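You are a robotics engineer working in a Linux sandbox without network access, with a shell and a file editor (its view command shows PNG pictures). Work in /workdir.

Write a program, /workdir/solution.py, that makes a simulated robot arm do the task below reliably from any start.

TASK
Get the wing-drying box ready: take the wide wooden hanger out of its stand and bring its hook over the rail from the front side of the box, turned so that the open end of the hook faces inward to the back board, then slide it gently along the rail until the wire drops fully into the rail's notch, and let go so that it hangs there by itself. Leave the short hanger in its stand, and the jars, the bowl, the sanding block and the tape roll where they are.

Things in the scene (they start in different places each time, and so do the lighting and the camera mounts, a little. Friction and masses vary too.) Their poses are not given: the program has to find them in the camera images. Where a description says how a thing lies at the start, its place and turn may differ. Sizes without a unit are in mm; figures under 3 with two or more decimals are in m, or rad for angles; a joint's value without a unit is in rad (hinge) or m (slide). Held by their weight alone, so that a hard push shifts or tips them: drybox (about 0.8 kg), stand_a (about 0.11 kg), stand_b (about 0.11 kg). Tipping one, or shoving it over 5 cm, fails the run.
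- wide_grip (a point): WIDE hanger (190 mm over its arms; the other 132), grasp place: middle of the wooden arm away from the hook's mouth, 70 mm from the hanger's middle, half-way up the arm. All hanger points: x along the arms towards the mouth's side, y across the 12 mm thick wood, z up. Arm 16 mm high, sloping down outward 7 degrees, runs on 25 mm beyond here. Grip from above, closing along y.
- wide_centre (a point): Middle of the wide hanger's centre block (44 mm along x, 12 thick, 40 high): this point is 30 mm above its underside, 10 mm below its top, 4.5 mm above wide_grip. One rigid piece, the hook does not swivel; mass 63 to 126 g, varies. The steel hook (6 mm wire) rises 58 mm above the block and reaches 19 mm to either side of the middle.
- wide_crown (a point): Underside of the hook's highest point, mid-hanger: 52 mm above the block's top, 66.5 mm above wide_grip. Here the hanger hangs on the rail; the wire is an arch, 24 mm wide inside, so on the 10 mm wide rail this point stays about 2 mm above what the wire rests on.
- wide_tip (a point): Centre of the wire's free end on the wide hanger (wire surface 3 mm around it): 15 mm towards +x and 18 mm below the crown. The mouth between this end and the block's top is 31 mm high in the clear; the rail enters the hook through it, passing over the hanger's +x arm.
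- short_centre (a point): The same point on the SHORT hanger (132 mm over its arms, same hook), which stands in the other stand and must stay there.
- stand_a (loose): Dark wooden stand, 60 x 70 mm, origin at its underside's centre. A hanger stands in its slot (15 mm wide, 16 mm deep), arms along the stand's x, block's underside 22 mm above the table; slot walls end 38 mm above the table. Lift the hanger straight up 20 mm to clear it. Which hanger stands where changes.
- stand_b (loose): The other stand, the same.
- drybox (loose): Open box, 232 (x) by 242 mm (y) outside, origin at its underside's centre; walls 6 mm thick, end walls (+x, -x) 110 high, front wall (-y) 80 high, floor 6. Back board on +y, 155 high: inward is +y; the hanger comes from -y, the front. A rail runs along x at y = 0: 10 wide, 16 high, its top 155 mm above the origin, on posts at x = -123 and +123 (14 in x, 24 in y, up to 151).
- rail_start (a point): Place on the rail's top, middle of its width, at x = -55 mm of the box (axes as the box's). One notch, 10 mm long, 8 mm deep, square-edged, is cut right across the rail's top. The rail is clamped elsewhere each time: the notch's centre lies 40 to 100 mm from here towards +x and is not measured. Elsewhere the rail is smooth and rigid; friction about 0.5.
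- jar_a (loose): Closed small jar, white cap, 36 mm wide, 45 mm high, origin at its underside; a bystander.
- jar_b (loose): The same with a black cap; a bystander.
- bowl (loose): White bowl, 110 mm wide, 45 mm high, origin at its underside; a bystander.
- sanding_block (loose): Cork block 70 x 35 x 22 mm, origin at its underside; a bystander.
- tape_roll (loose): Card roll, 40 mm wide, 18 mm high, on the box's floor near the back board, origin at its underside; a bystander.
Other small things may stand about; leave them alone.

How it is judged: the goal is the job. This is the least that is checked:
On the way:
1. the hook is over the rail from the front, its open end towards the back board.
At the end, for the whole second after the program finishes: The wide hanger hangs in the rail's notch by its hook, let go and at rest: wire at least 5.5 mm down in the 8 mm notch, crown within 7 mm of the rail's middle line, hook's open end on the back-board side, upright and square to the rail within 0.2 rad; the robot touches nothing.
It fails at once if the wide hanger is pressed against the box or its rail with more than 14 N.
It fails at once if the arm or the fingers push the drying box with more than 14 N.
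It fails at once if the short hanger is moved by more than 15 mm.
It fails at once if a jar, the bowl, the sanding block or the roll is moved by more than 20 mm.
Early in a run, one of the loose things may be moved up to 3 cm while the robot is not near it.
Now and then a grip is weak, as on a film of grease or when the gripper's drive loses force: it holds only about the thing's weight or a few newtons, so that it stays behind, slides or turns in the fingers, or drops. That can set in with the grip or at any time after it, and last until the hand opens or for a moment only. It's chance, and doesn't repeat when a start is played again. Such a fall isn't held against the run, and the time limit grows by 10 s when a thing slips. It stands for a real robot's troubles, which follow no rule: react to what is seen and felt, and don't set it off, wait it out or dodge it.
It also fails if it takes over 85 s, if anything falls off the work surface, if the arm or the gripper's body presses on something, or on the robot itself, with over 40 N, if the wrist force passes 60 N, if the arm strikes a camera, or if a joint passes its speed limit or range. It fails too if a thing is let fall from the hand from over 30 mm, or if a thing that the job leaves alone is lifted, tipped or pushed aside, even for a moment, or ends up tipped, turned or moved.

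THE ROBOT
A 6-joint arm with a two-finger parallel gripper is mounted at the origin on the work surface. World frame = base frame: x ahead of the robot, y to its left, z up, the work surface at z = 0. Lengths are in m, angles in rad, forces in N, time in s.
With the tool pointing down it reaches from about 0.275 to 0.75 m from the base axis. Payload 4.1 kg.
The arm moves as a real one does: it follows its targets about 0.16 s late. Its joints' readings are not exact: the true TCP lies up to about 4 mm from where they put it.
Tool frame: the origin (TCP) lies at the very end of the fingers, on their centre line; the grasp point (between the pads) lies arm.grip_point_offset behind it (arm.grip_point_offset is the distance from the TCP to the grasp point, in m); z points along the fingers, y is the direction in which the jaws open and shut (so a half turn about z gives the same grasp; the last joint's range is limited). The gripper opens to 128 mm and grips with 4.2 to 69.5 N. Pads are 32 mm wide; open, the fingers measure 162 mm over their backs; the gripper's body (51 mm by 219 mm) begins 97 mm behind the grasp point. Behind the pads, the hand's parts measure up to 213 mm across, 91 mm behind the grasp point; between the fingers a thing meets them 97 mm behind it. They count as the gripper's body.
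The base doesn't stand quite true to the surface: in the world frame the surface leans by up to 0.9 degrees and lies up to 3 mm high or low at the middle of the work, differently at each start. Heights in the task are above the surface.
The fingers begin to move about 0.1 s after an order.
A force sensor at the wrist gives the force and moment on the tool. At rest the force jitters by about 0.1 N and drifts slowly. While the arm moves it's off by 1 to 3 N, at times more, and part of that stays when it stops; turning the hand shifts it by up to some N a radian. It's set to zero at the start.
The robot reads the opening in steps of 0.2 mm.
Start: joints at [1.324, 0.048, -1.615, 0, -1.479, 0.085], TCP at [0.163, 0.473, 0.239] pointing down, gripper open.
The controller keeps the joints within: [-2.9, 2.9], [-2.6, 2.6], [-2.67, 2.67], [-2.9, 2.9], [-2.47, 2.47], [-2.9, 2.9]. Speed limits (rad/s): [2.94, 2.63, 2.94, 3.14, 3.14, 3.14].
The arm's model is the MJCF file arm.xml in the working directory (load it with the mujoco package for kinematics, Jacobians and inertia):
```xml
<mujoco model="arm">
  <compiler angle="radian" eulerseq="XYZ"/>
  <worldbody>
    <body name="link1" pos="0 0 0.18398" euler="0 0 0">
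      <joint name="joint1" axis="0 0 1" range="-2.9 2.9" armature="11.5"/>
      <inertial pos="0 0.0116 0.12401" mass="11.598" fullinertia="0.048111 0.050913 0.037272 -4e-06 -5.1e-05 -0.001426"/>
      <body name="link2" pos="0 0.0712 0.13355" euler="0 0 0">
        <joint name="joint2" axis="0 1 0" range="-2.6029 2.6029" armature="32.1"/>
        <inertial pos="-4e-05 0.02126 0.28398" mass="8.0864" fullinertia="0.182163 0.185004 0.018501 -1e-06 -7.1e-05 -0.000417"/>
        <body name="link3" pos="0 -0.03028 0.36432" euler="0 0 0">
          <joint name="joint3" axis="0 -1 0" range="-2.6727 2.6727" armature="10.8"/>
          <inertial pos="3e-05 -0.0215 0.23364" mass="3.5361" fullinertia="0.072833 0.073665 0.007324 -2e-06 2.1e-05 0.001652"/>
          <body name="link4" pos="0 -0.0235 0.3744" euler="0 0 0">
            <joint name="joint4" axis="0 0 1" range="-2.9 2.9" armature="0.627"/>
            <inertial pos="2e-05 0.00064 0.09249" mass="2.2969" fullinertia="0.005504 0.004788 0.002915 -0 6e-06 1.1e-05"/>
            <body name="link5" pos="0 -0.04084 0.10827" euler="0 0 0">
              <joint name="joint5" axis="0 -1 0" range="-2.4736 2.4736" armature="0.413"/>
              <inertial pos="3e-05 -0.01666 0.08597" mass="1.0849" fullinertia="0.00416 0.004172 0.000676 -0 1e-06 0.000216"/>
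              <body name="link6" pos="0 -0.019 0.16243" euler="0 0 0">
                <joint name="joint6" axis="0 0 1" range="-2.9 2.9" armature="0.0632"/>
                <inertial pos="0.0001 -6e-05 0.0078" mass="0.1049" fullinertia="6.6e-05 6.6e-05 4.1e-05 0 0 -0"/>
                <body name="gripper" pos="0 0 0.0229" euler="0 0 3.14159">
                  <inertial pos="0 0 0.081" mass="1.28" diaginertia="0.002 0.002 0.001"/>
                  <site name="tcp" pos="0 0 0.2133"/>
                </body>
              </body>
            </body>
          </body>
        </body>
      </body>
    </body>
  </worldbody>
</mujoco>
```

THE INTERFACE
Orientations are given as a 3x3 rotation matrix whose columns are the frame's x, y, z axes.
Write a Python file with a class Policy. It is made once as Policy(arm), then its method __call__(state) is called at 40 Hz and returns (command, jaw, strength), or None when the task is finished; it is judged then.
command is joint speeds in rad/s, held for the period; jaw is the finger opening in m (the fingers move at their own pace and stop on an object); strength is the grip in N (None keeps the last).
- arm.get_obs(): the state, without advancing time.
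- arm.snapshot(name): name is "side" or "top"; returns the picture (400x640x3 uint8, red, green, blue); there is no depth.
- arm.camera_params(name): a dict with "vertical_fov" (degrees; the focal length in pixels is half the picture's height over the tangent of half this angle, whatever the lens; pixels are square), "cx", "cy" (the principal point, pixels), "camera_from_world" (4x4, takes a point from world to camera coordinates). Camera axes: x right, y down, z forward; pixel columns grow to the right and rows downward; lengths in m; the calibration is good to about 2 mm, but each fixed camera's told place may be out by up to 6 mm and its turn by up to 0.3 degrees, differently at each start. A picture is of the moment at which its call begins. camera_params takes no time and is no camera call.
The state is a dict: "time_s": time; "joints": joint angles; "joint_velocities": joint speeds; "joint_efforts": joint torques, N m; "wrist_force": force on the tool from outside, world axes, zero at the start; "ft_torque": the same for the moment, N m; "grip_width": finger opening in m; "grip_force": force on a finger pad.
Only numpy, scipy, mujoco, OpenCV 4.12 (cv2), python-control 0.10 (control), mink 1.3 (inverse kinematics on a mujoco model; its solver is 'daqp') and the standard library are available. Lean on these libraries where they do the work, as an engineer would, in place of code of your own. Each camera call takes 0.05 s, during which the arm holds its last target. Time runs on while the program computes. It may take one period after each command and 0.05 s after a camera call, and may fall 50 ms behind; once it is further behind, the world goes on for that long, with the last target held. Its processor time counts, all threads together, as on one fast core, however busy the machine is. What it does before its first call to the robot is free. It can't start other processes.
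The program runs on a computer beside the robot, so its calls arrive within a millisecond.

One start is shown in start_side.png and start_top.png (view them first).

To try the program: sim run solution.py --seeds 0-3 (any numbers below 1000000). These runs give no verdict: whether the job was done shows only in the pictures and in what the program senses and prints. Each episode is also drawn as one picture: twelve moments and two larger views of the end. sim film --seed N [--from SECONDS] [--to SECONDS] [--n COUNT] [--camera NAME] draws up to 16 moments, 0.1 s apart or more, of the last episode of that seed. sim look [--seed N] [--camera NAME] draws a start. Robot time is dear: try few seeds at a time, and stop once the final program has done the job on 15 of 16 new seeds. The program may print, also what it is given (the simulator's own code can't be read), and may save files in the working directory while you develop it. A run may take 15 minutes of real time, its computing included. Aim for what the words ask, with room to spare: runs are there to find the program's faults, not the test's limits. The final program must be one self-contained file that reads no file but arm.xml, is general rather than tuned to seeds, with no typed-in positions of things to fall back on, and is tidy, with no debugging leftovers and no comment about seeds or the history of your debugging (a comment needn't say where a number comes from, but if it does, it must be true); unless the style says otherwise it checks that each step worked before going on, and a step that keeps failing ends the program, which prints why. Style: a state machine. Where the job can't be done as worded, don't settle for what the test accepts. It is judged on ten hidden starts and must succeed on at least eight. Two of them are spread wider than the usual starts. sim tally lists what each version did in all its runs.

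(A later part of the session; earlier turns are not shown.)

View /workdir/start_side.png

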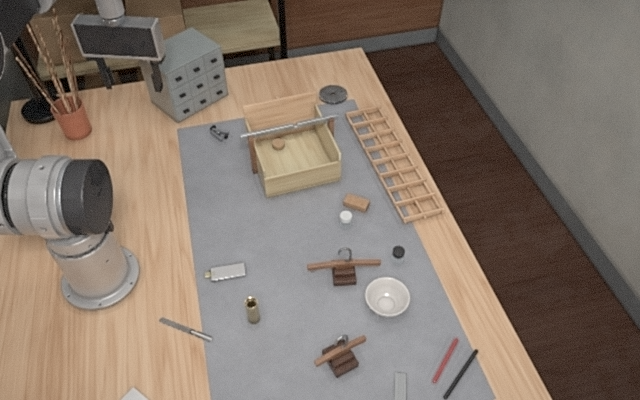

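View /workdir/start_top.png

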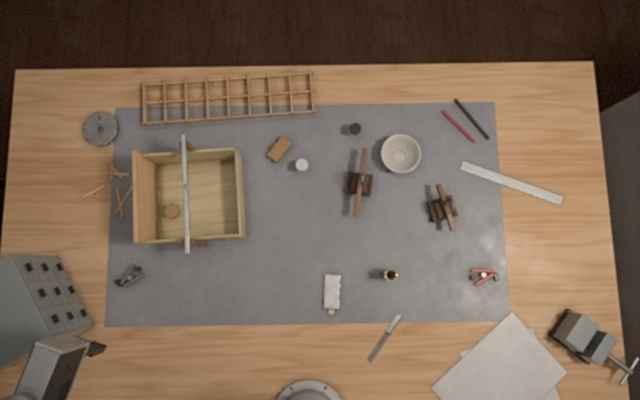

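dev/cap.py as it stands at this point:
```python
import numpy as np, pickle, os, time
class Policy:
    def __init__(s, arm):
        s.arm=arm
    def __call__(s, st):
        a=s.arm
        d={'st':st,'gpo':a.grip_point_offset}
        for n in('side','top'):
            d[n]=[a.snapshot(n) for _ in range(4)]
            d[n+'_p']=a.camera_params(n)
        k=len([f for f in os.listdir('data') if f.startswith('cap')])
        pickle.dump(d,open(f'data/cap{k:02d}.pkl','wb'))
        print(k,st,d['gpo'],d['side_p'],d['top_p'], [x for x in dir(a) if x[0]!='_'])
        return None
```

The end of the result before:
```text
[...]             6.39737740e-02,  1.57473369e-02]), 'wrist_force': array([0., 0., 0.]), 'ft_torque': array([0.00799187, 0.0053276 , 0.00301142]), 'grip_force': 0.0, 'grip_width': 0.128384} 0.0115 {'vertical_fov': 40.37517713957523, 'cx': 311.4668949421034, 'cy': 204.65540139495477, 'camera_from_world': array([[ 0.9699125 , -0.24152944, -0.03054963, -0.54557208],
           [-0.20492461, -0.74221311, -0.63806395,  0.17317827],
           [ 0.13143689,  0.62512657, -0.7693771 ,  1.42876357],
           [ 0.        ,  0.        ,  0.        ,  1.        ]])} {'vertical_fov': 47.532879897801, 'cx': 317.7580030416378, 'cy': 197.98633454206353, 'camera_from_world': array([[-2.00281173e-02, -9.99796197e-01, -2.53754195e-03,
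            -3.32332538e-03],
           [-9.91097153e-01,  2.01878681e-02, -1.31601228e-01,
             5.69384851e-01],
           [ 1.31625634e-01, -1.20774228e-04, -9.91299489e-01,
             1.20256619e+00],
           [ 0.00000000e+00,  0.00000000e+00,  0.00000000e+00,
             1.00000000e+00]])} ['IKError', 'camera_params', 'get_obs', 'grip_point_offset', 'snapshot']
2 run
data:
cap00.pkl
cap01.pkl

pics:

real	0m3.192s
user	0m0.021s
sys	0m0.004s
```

```bash
cd /workdir; sim run dev/cap.py --seeds 2-15 >/dev/null; ls data pics; cat > dev/sheet.py <<'E'
import pickle,cv2,numpy as np,glob
fs=sorted(glob.glob('data/cap*.pkl'))
for n in('top','side'):
  for h in range(2):
    ims=[np.mean(pickle.load(open(f,'rb'))[n],0).astype('uint8') for f in fs[h*8:h*8+8]]
    S=np.vstack([np.hstack(ims[i:i+2]) for i in range(0,8,2)])
    cv2.imwrite(f'dev/s_{n}{h}.png',S[...,::-1])
d=pickle.load(open(fs[0],'rb'))
print(np.std(np.array(d['top'],float),0,ddof=1).mean(),np.std(np.array(d['side'],float),0,ddof=1).mean())
E
python dev/sheet.py
```

View /workdir/dev/s_top0.png

View /workdir/dev/s_side0.png

View /workdir/dev/s_top1.png

View /workdir/dev/s_side1.png

```text
data:
cap00.pkl
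cap01.pkl
cap02.pkl
cap03.pkl
cap04.pkl
cap05.pkl
cap06.pkl
cap07.pkl
cap08.pkl
cap09.pkl
cap10.pkl
cap11.pkl
cap12.pkl
cap13.pkl
cap14.pkl
cap15.pkl

pics:
1.4585731207602846 2.945484894047965
```

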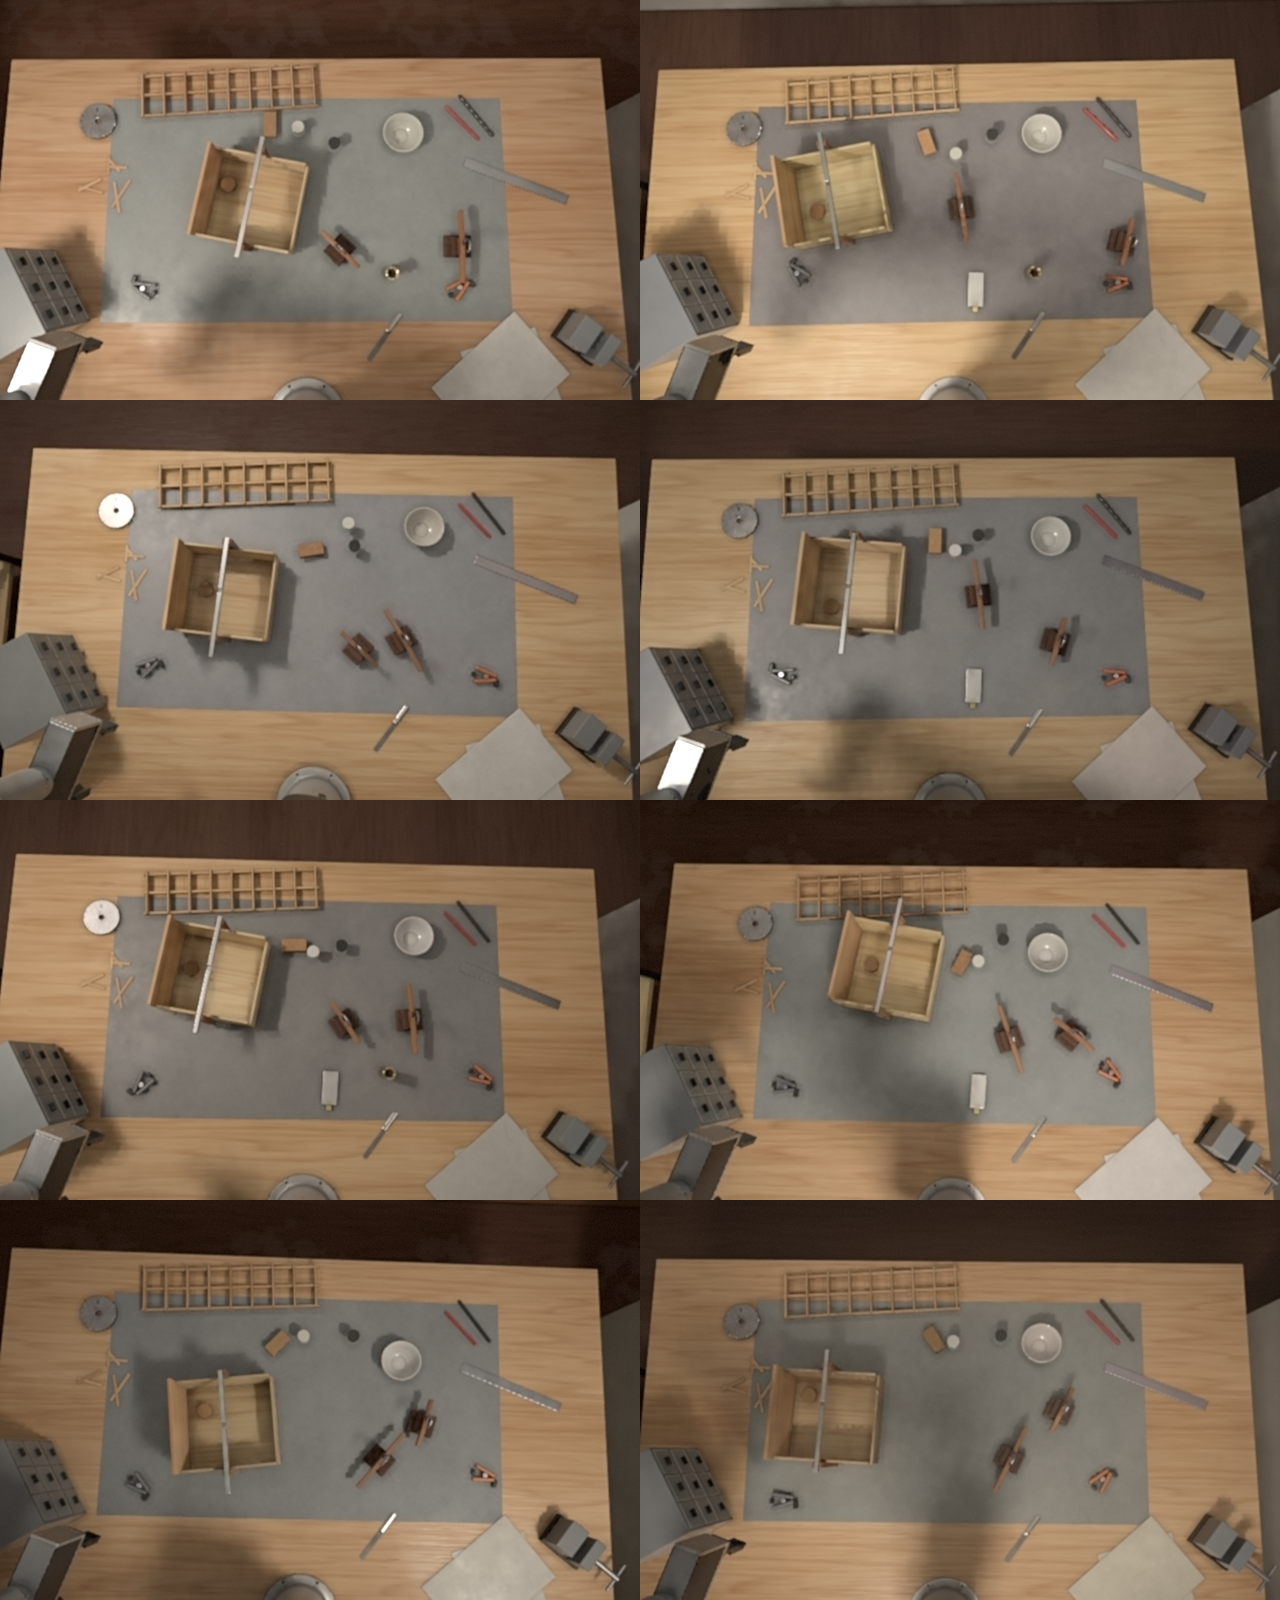

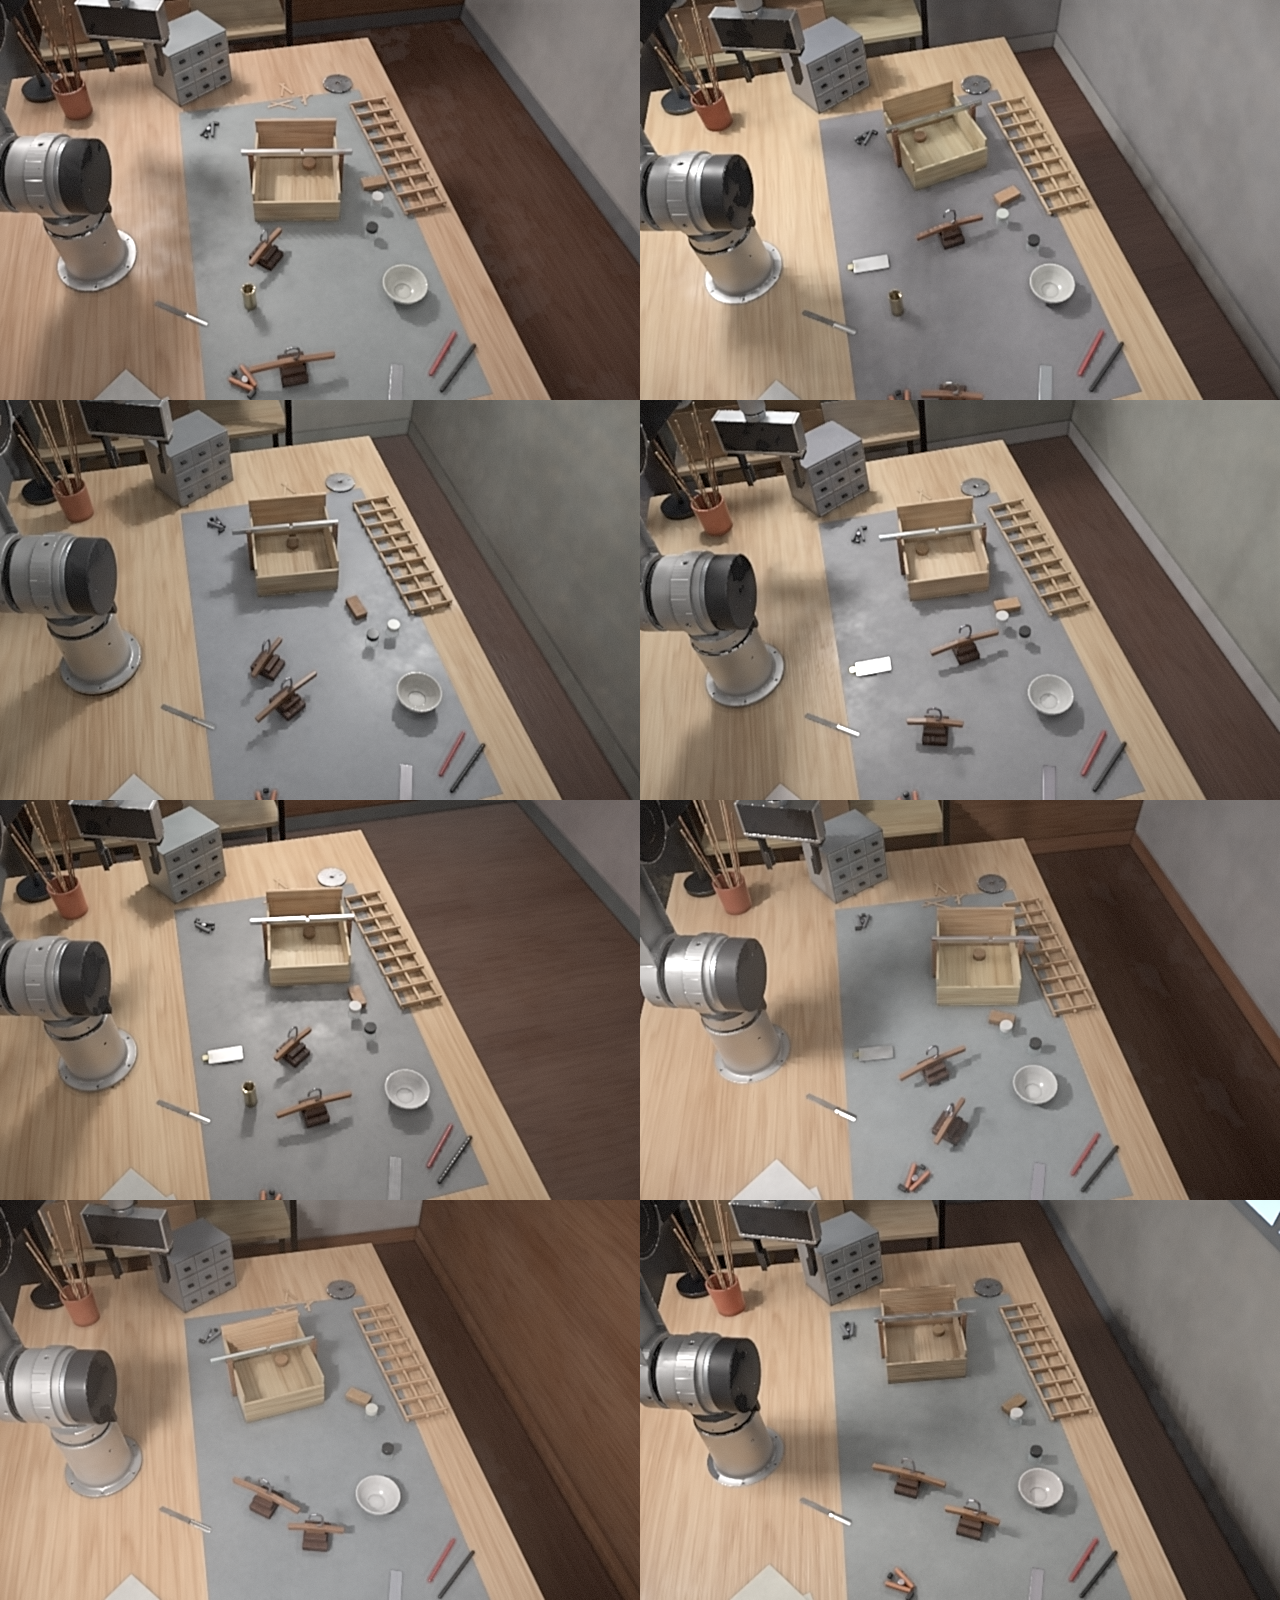

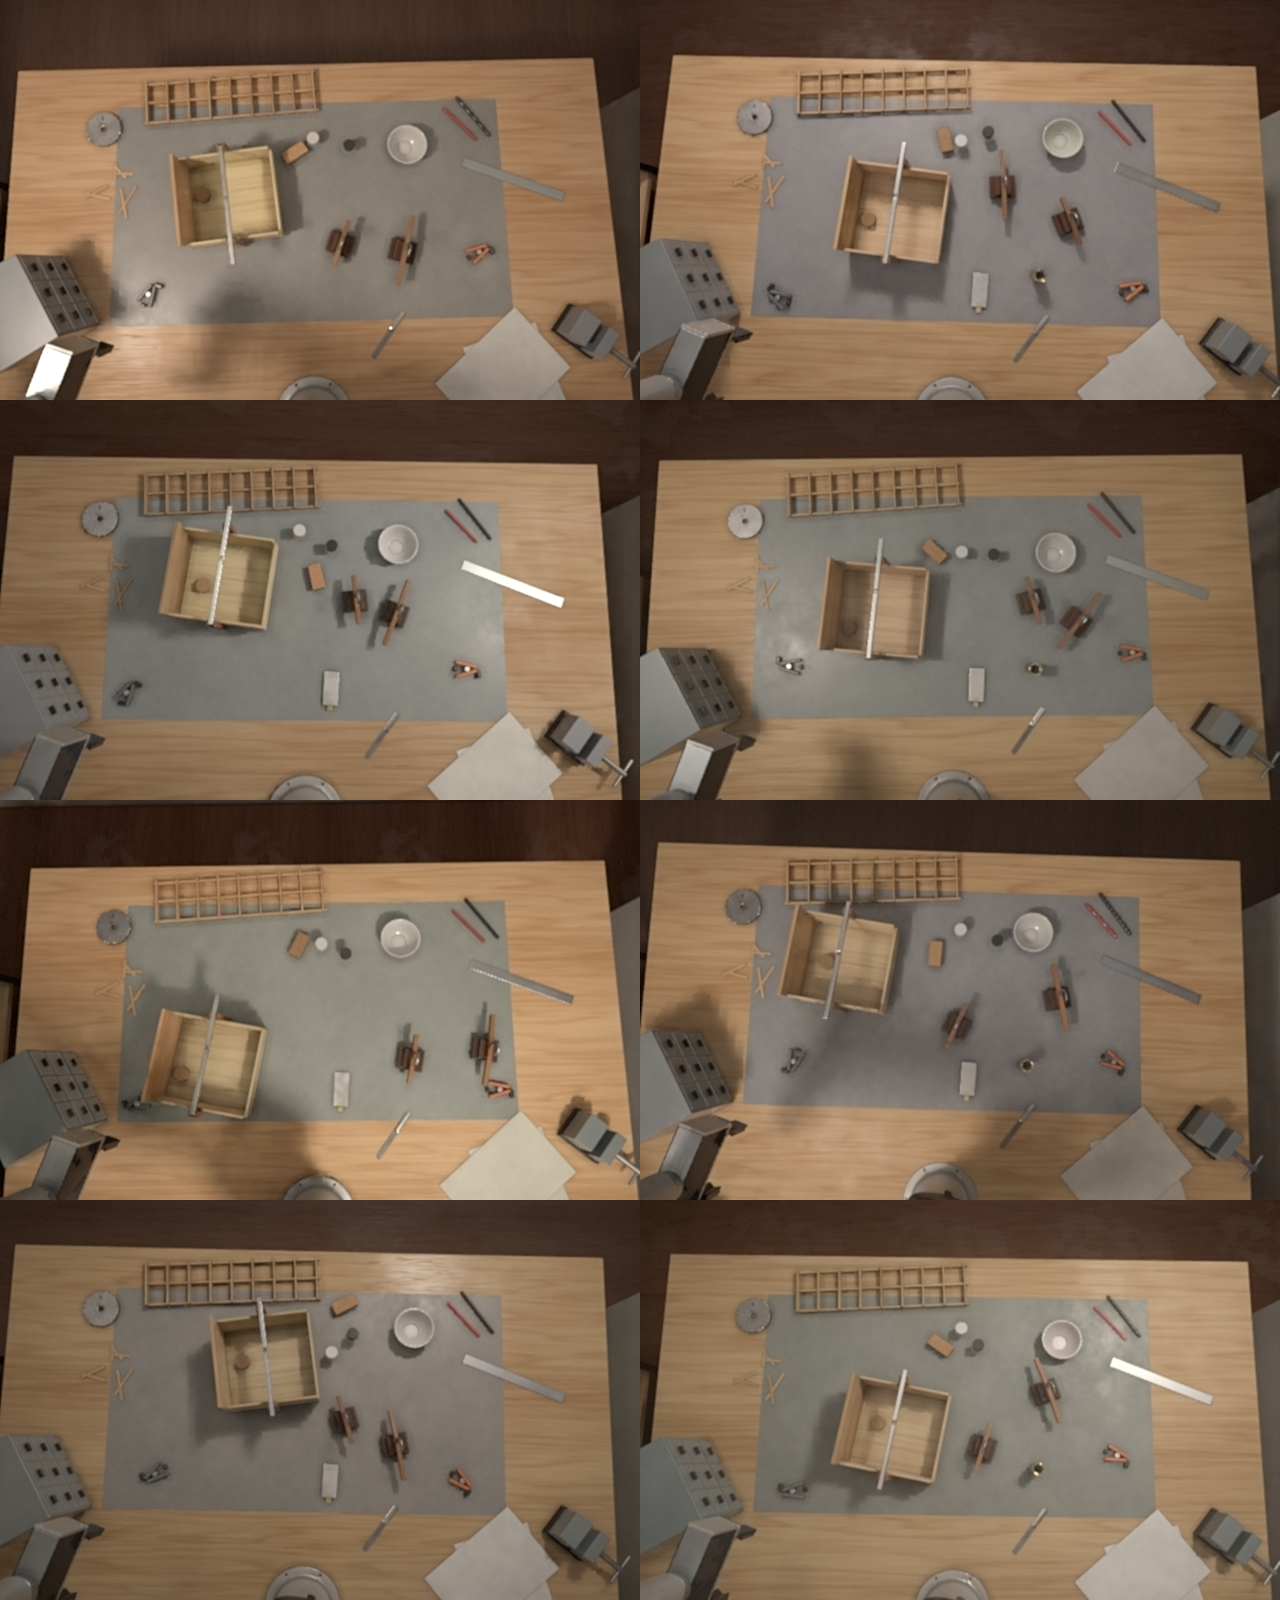

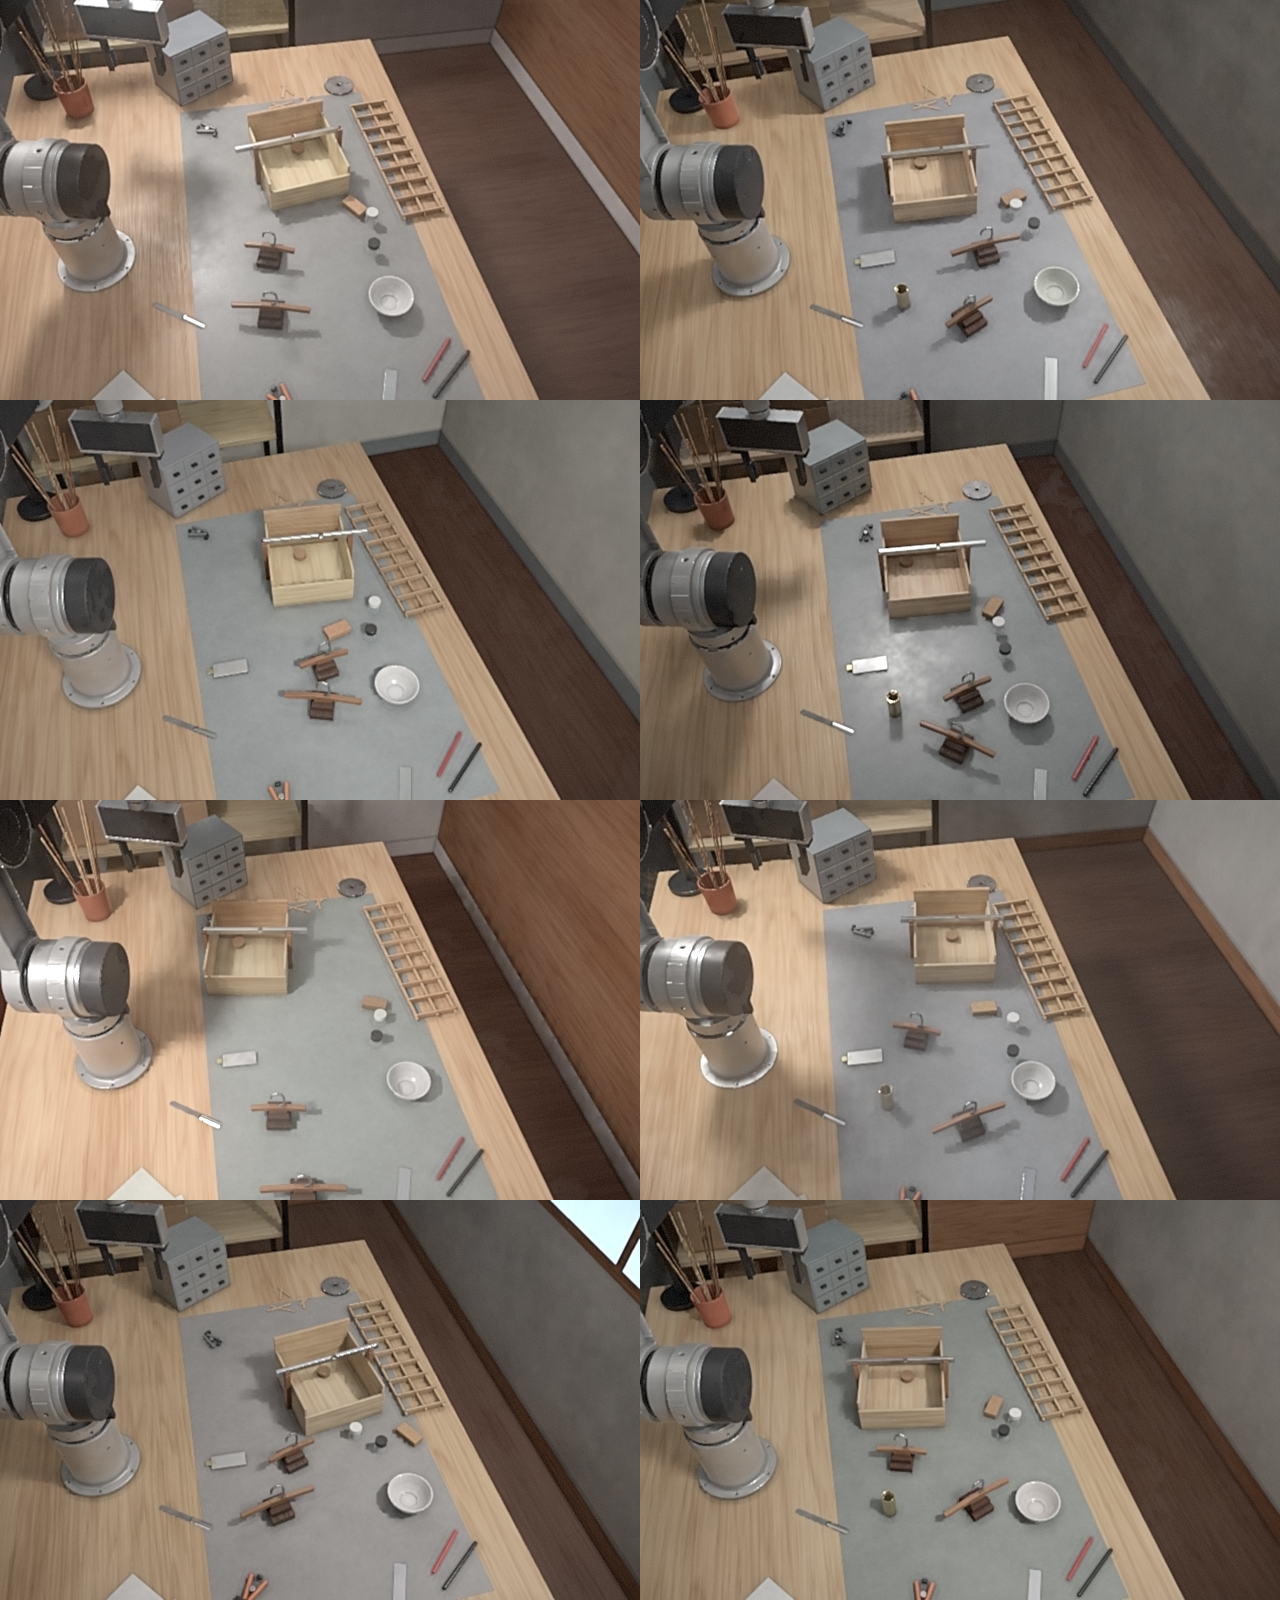

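```bash
cd /workdir; cat > dev/zoom.py <<'E'
import pickle,cv2,numpy as np,glob
fs=sorted(glob.glob('data/cap*.pkl'))
wide_top=[(463,247),(322,206),(405,240),(340,193),(412,220),(370,240),(380,260),(370,260),(407,250),(364,186),(397,213),(441,220),(489,250),(421,197),(397,245),(407,190)]
wide_side=[(292,360),(310,226),(287,297),(325,245),(314,305),(293,263),(266,295),(270,275),(270,305),(346,246),(321,297),(317,340),(303,385),(329,317),(278,300),(337,297)]
for n,L in(('top',wide_top),('side',wide_side)):
    ims=[]
    for f,(u,v) in zip(fs,L):
        im=np.mean(pickle.load(open(f,'rb'))[n],0).astype('uint8')
        c=cv2.getRectSubPix(im,(100,80 if n=='top' else 60),(u,v))
        ims.append(cv2.resize(c,None,fx=4,fy=4,interpolation=cv2.INTER_CUBIC))
    cv2.imwrite(f'dev/z_{n}.png',np.vstack([np.hstack(ims[i:i+4]) for i in range(0,16,4)])[...,::-1])
d=pickle.load(open(fs[3],'rb'))
a=cv2.resize(np.mean(d['top'],0).astype('uint8')[120:260,140:280],None,fx=6,fy=6,interpolation=cv2.INTER_CUBIC)
b=cv2.resize(np.mean(d['side'],0).astype('uint8')[80:220,225:365],None,fx=6,fy=6,interpolation=cv2.INTER_CUBIC)
cv2.imwrite('dev/z_box.png',np.hstack([a,b])[...,::-1])
E
python dev/zoom.py
```

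View /workdir/dev/z_top.png

View /workdir/dev/z_side.png

View /workdir/dev/z_box.png

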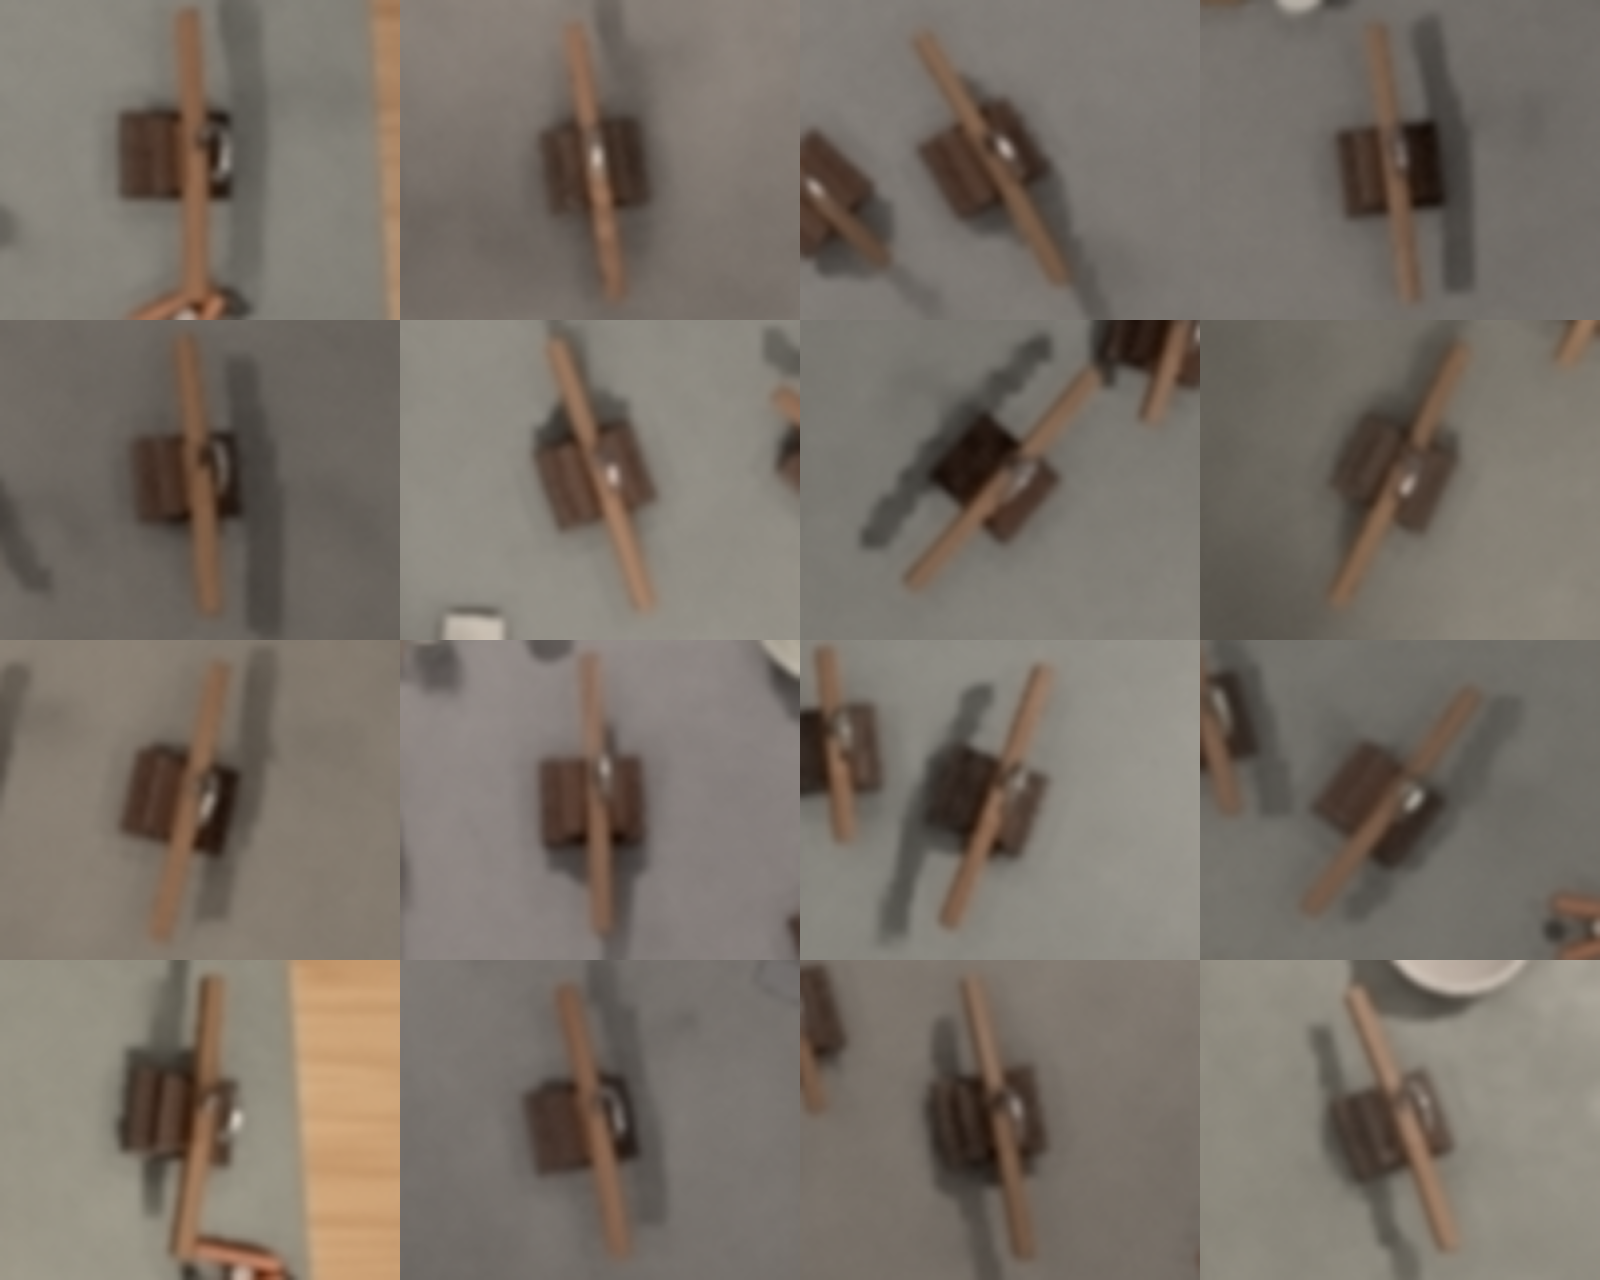

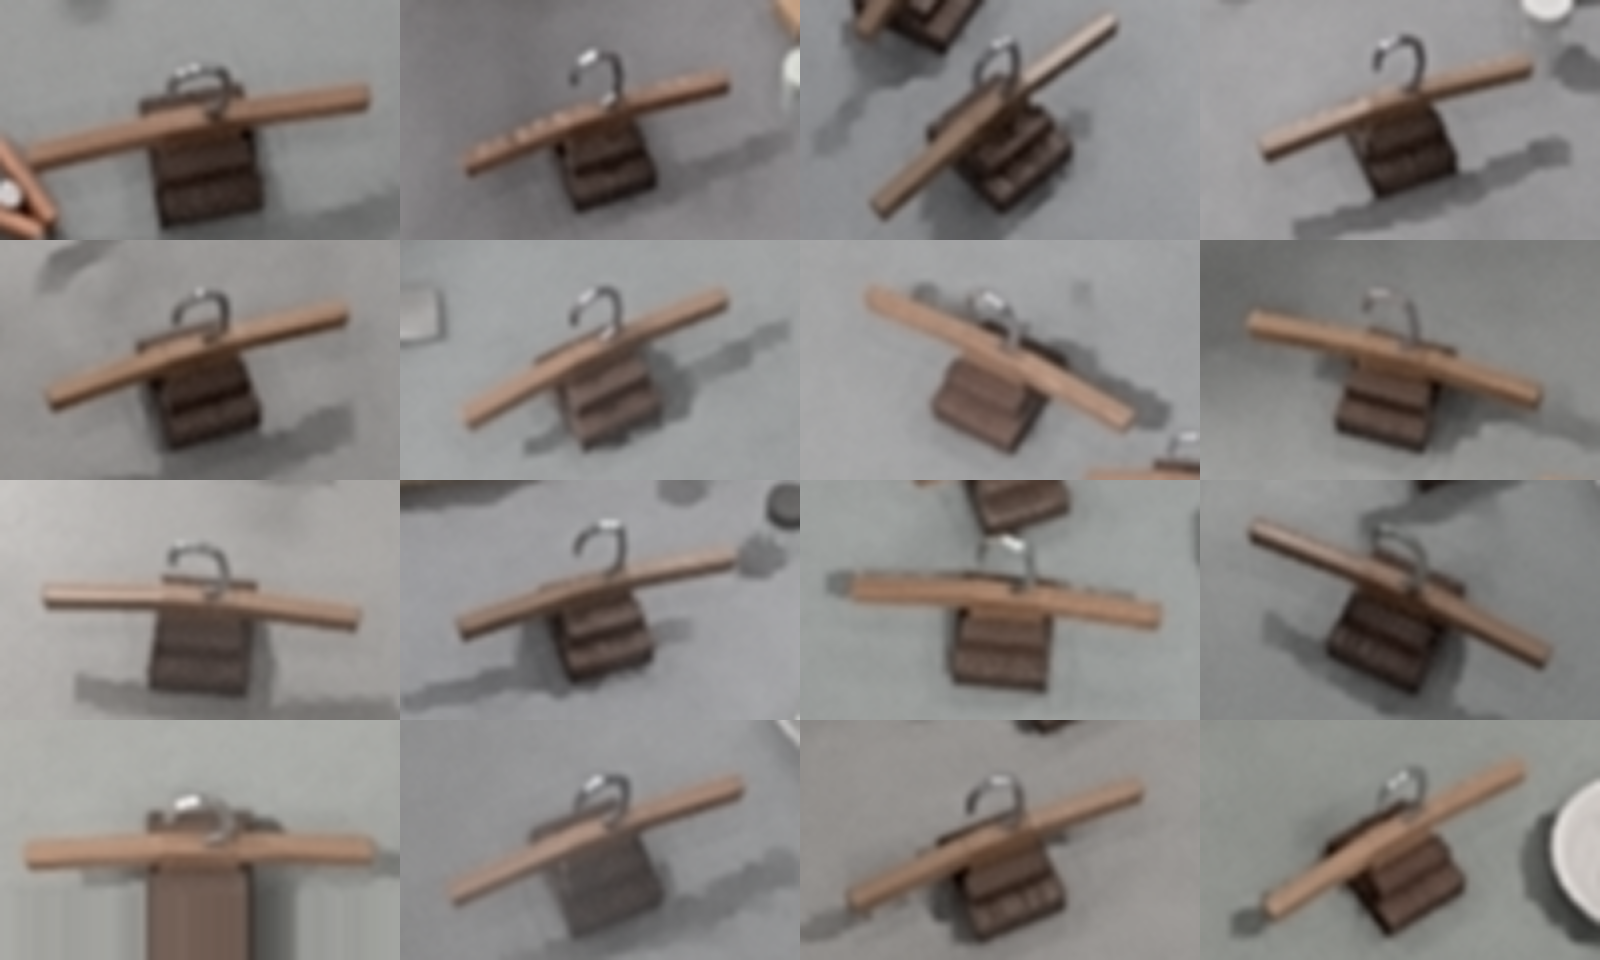

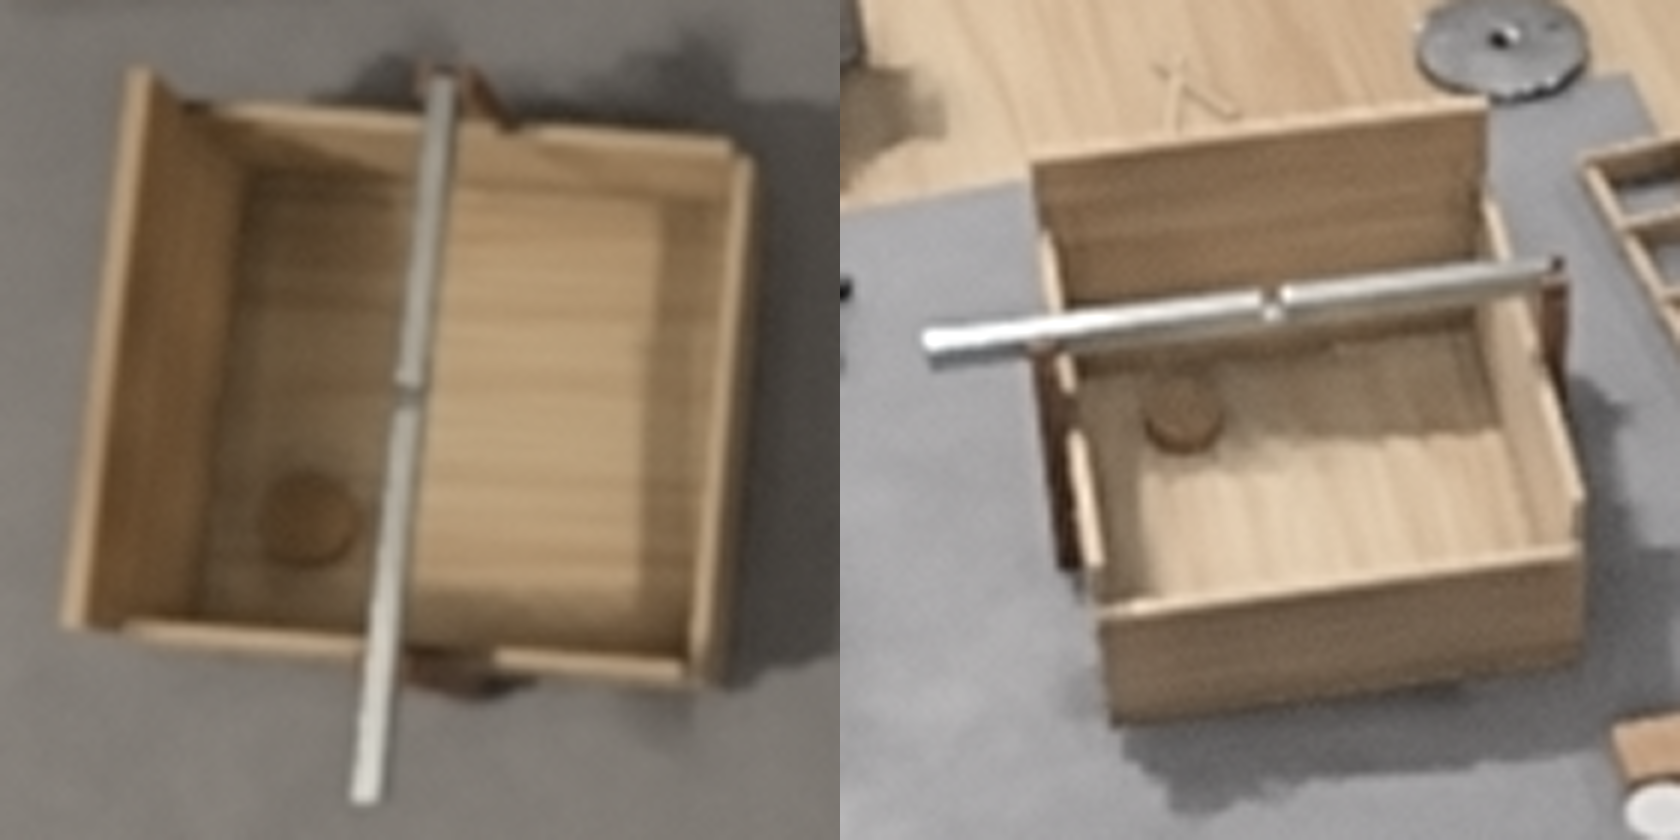

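```bash
cd /workdir; cat > dev/dist.py <<'E'
import pickle,cv2,numpy as np
for k in(0,3,9):
    d=pickle.load(open(f'data/cap{k:02d}.pkl','rb'))
    g=np.mean(d['top'],0)[...,0]
    us=np.arange(40,580,4);vs=[]
    for u in us:
        c=np.diff(g[35:85,u-1:u+2].mean(1));i=c.argmax();w=c[i-2:i+3].clip(0);vs.append(35+(w*np.arange(i-2,i+3)).sum()/w.sum())
    p=np.polyfit((us-320)/300,vs,2);print('top',p)
    g=np.mean(d['side'],0)[...,0]
    vs=np.arange(230,395,2);us=[]
    for v in vs:
        c=-np.diff(g[v,440:600]);i=c.argmax();w=c[max(i-2,0):i+3].clip(0);us.append(440+(w*np.arange(max(i-2,0),i+3)[:len(w)]).sum()/w.sum())
    print('side',np.polyfit((vs-310)/80,us,2))
    for n in('top','side'):
        T=d[n+'_p']['camera_from_world'];print(n,-T[:3,:3].T@T[:3,3])
E
python dev/dist.py
cat > dev/free.py <<'E'
import numpy as np, mujoco, pickle
from scipy.spatial.transform import Rotation as Ro
class Policy:
    def __init__(s, arm):
        s.arm=arm; s.m=mujoco.MjModel.from_xml_path('arm.xml'); s.d=mujoco.MjData(s.m); s.g=s.run(); s.log=[]; s.q=None;s.ims=[]
    def fk(s,q):
        s.d.qpos[:]=q; mujoco.mj_kinematics(s.m,s.d); mujoco.mj_comPos(s.m,s.d); return s.d.site_xpos[0].copy(), s.d.site_xmat[0].reshape(3,3).copy()
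    def ik(s,p,R):
        q=s.q.copy();J=np.zeros((6,6))
        for _ in range(3):
            a,B=s.fk(q); mujoco.mj_jacSite(s.m,s.d,J[:3],J[3:],0)
            q+=np.linalg.solve(J,np.r_[p-a,Ro.from_matrix(R@B.T).as_rotvec()])
        return q
    def mv(s,p,R,T,lin=False):
        p0,R0=s.fk(s.q); w=Ro.from_matrix(R@R0.T).as_rotvec(); n=int(T*40)
        for i in range(1,n+1):
            u=i/n; u=u if lin else u**3*(10-15*u+6*u*u)
            yield s.ik(p0+u*(p-p0),Ro.from_rotvec(w*u).as_matrix()@R0)
    def wait(s,T):
        for i in range(int(T*40)): yield s.q
    def run(s):
        print(s.fk(s.q))
        R=np.diag([-1.,1,-1]); 
        if (s.fk(s.q)[1].T@R)[0,0]<0: R=np.diag([1.,-1,-1])
        p=np.array([.5,-.0,.24]); s.jaw=.04
        yield from s.mv(p,R,2.5); yield from s.wait(1)
        s.ims.append([s.arm.snapshot(n) for n in('top','side')])
        s.jaw=0
        for d,v in(((0,0,-.02),.01),((0,0,.02),.02),((0,.02,0),.01),((.03,0,0),.01),((0,0,-.005),.005),((.01,0,0),.005),((-.01,0,0),.01)):
            p=p+d; yield from s.mv(p,R,np.linalg.norm(d)/v,True); yield from s.wait(.7)
        s.ims.append([s.arm.snapshot(n) for n in('top','side')])
        pickle.dump((s.log,s.ims),open('data/free.pkl','wb'))
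    def __call__(s, st):
        if s.q is None: s.q=st['joints'].copy()
        q=next(s.g,None)
        if q is None: return None
        s.log.append(dict(st,pt=s.fk(s.q)[0],p=s.fk(st['joints'])[0]))
        v=(q-s.q)*40; s.q=q
        return v,s.jaw,40
E
sim run dev/free.py --seeds 3
cat > dev/pf.py <<'E'
import pickle,numpy as np,matplotlib.pyplot as plt,cv2
L,ims=pickle.load(open('data/free.pkl','rb'));A={k:np.array([l[k] for l in L]) for k in L[0]};t=A['time_s']
f,a=plt.subplots(5,figsize=(16,13),sharex=True)
a[0].plot(t,(A['p']-A['p'][130])*1e3);a[0].plot(t,(A['pt']-A['p'][130])*1e3,':');a[0].set_ylim(-30,50)
a[1].plot(t,(A['p']-A['pt'])*1e3);a[1].set_ylim(-4,4)
a[2].plot(t,A['wrist_force']);a[3].plot(t,A['ft_torque']);a[4].plot(t,A['grip_width']*1e3);a[4].plot(t,A['grip_force'])
for x in a:x.grid()
plt.tight_layout();plt.savefig('dev/p.png',dpi=90)
cv2.imwrite('dev/i.png',np.vstack([np.hstack(i) for i in ims])[...,::-1])
E
python dev/pf.py
```

View /workdir/dev/p.png

View /workdir/dev/i.png

```text
top [ 1.68347874e-02 -7.38140466e-01  5.77822720e+01]
side [4.24557724e-02 4.04245613e+01 5.04850945e+02]
top [ 0.40805724 -0.03669531  1.24675983]
side [ 0.36278486 -0.921511    1.17101099]
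top [ 2.49200520e-02 -1.09715213e+00  5.73631602e+01]
side [ -7.60395116  42.12933162 516.34754256]
top [ 0.40052981 -0.02005772  1.25553147]
side [ 0.34540414 -0.91601625  1.18336375]
top [-0.14794498  5.77689632 59.84452647]
side [4.62154614e-02 4.15360291e+01 5.18354956e+02]
top [ 0.37824552 -0.04035788  1.2492611 ]
side [ 0.33567657 -0.93046612  1.18510832]
seed 3: ran (21.9 s)
  peaks (forces smoothed over 0.04 s; joint_speed as a share of its limit): {'wrist_N': 0.77, 'joint_speed': 0.36}
  printed:
    (array([0.16285738, 0.47269671, 0.23849382]), array([[ 3.25751940e-01,  9.45455270e-01, -8.29929340e-05],
           [ 9.45455272e-01, -3.25751943e-01, -2.74569275e-05],
           [-5.29944063e-05, -6.95219596e-05, -9.99999996e-01]]))
seed 3 drawn, picture: /workdir/pics/film_17_3.png
1 run
```

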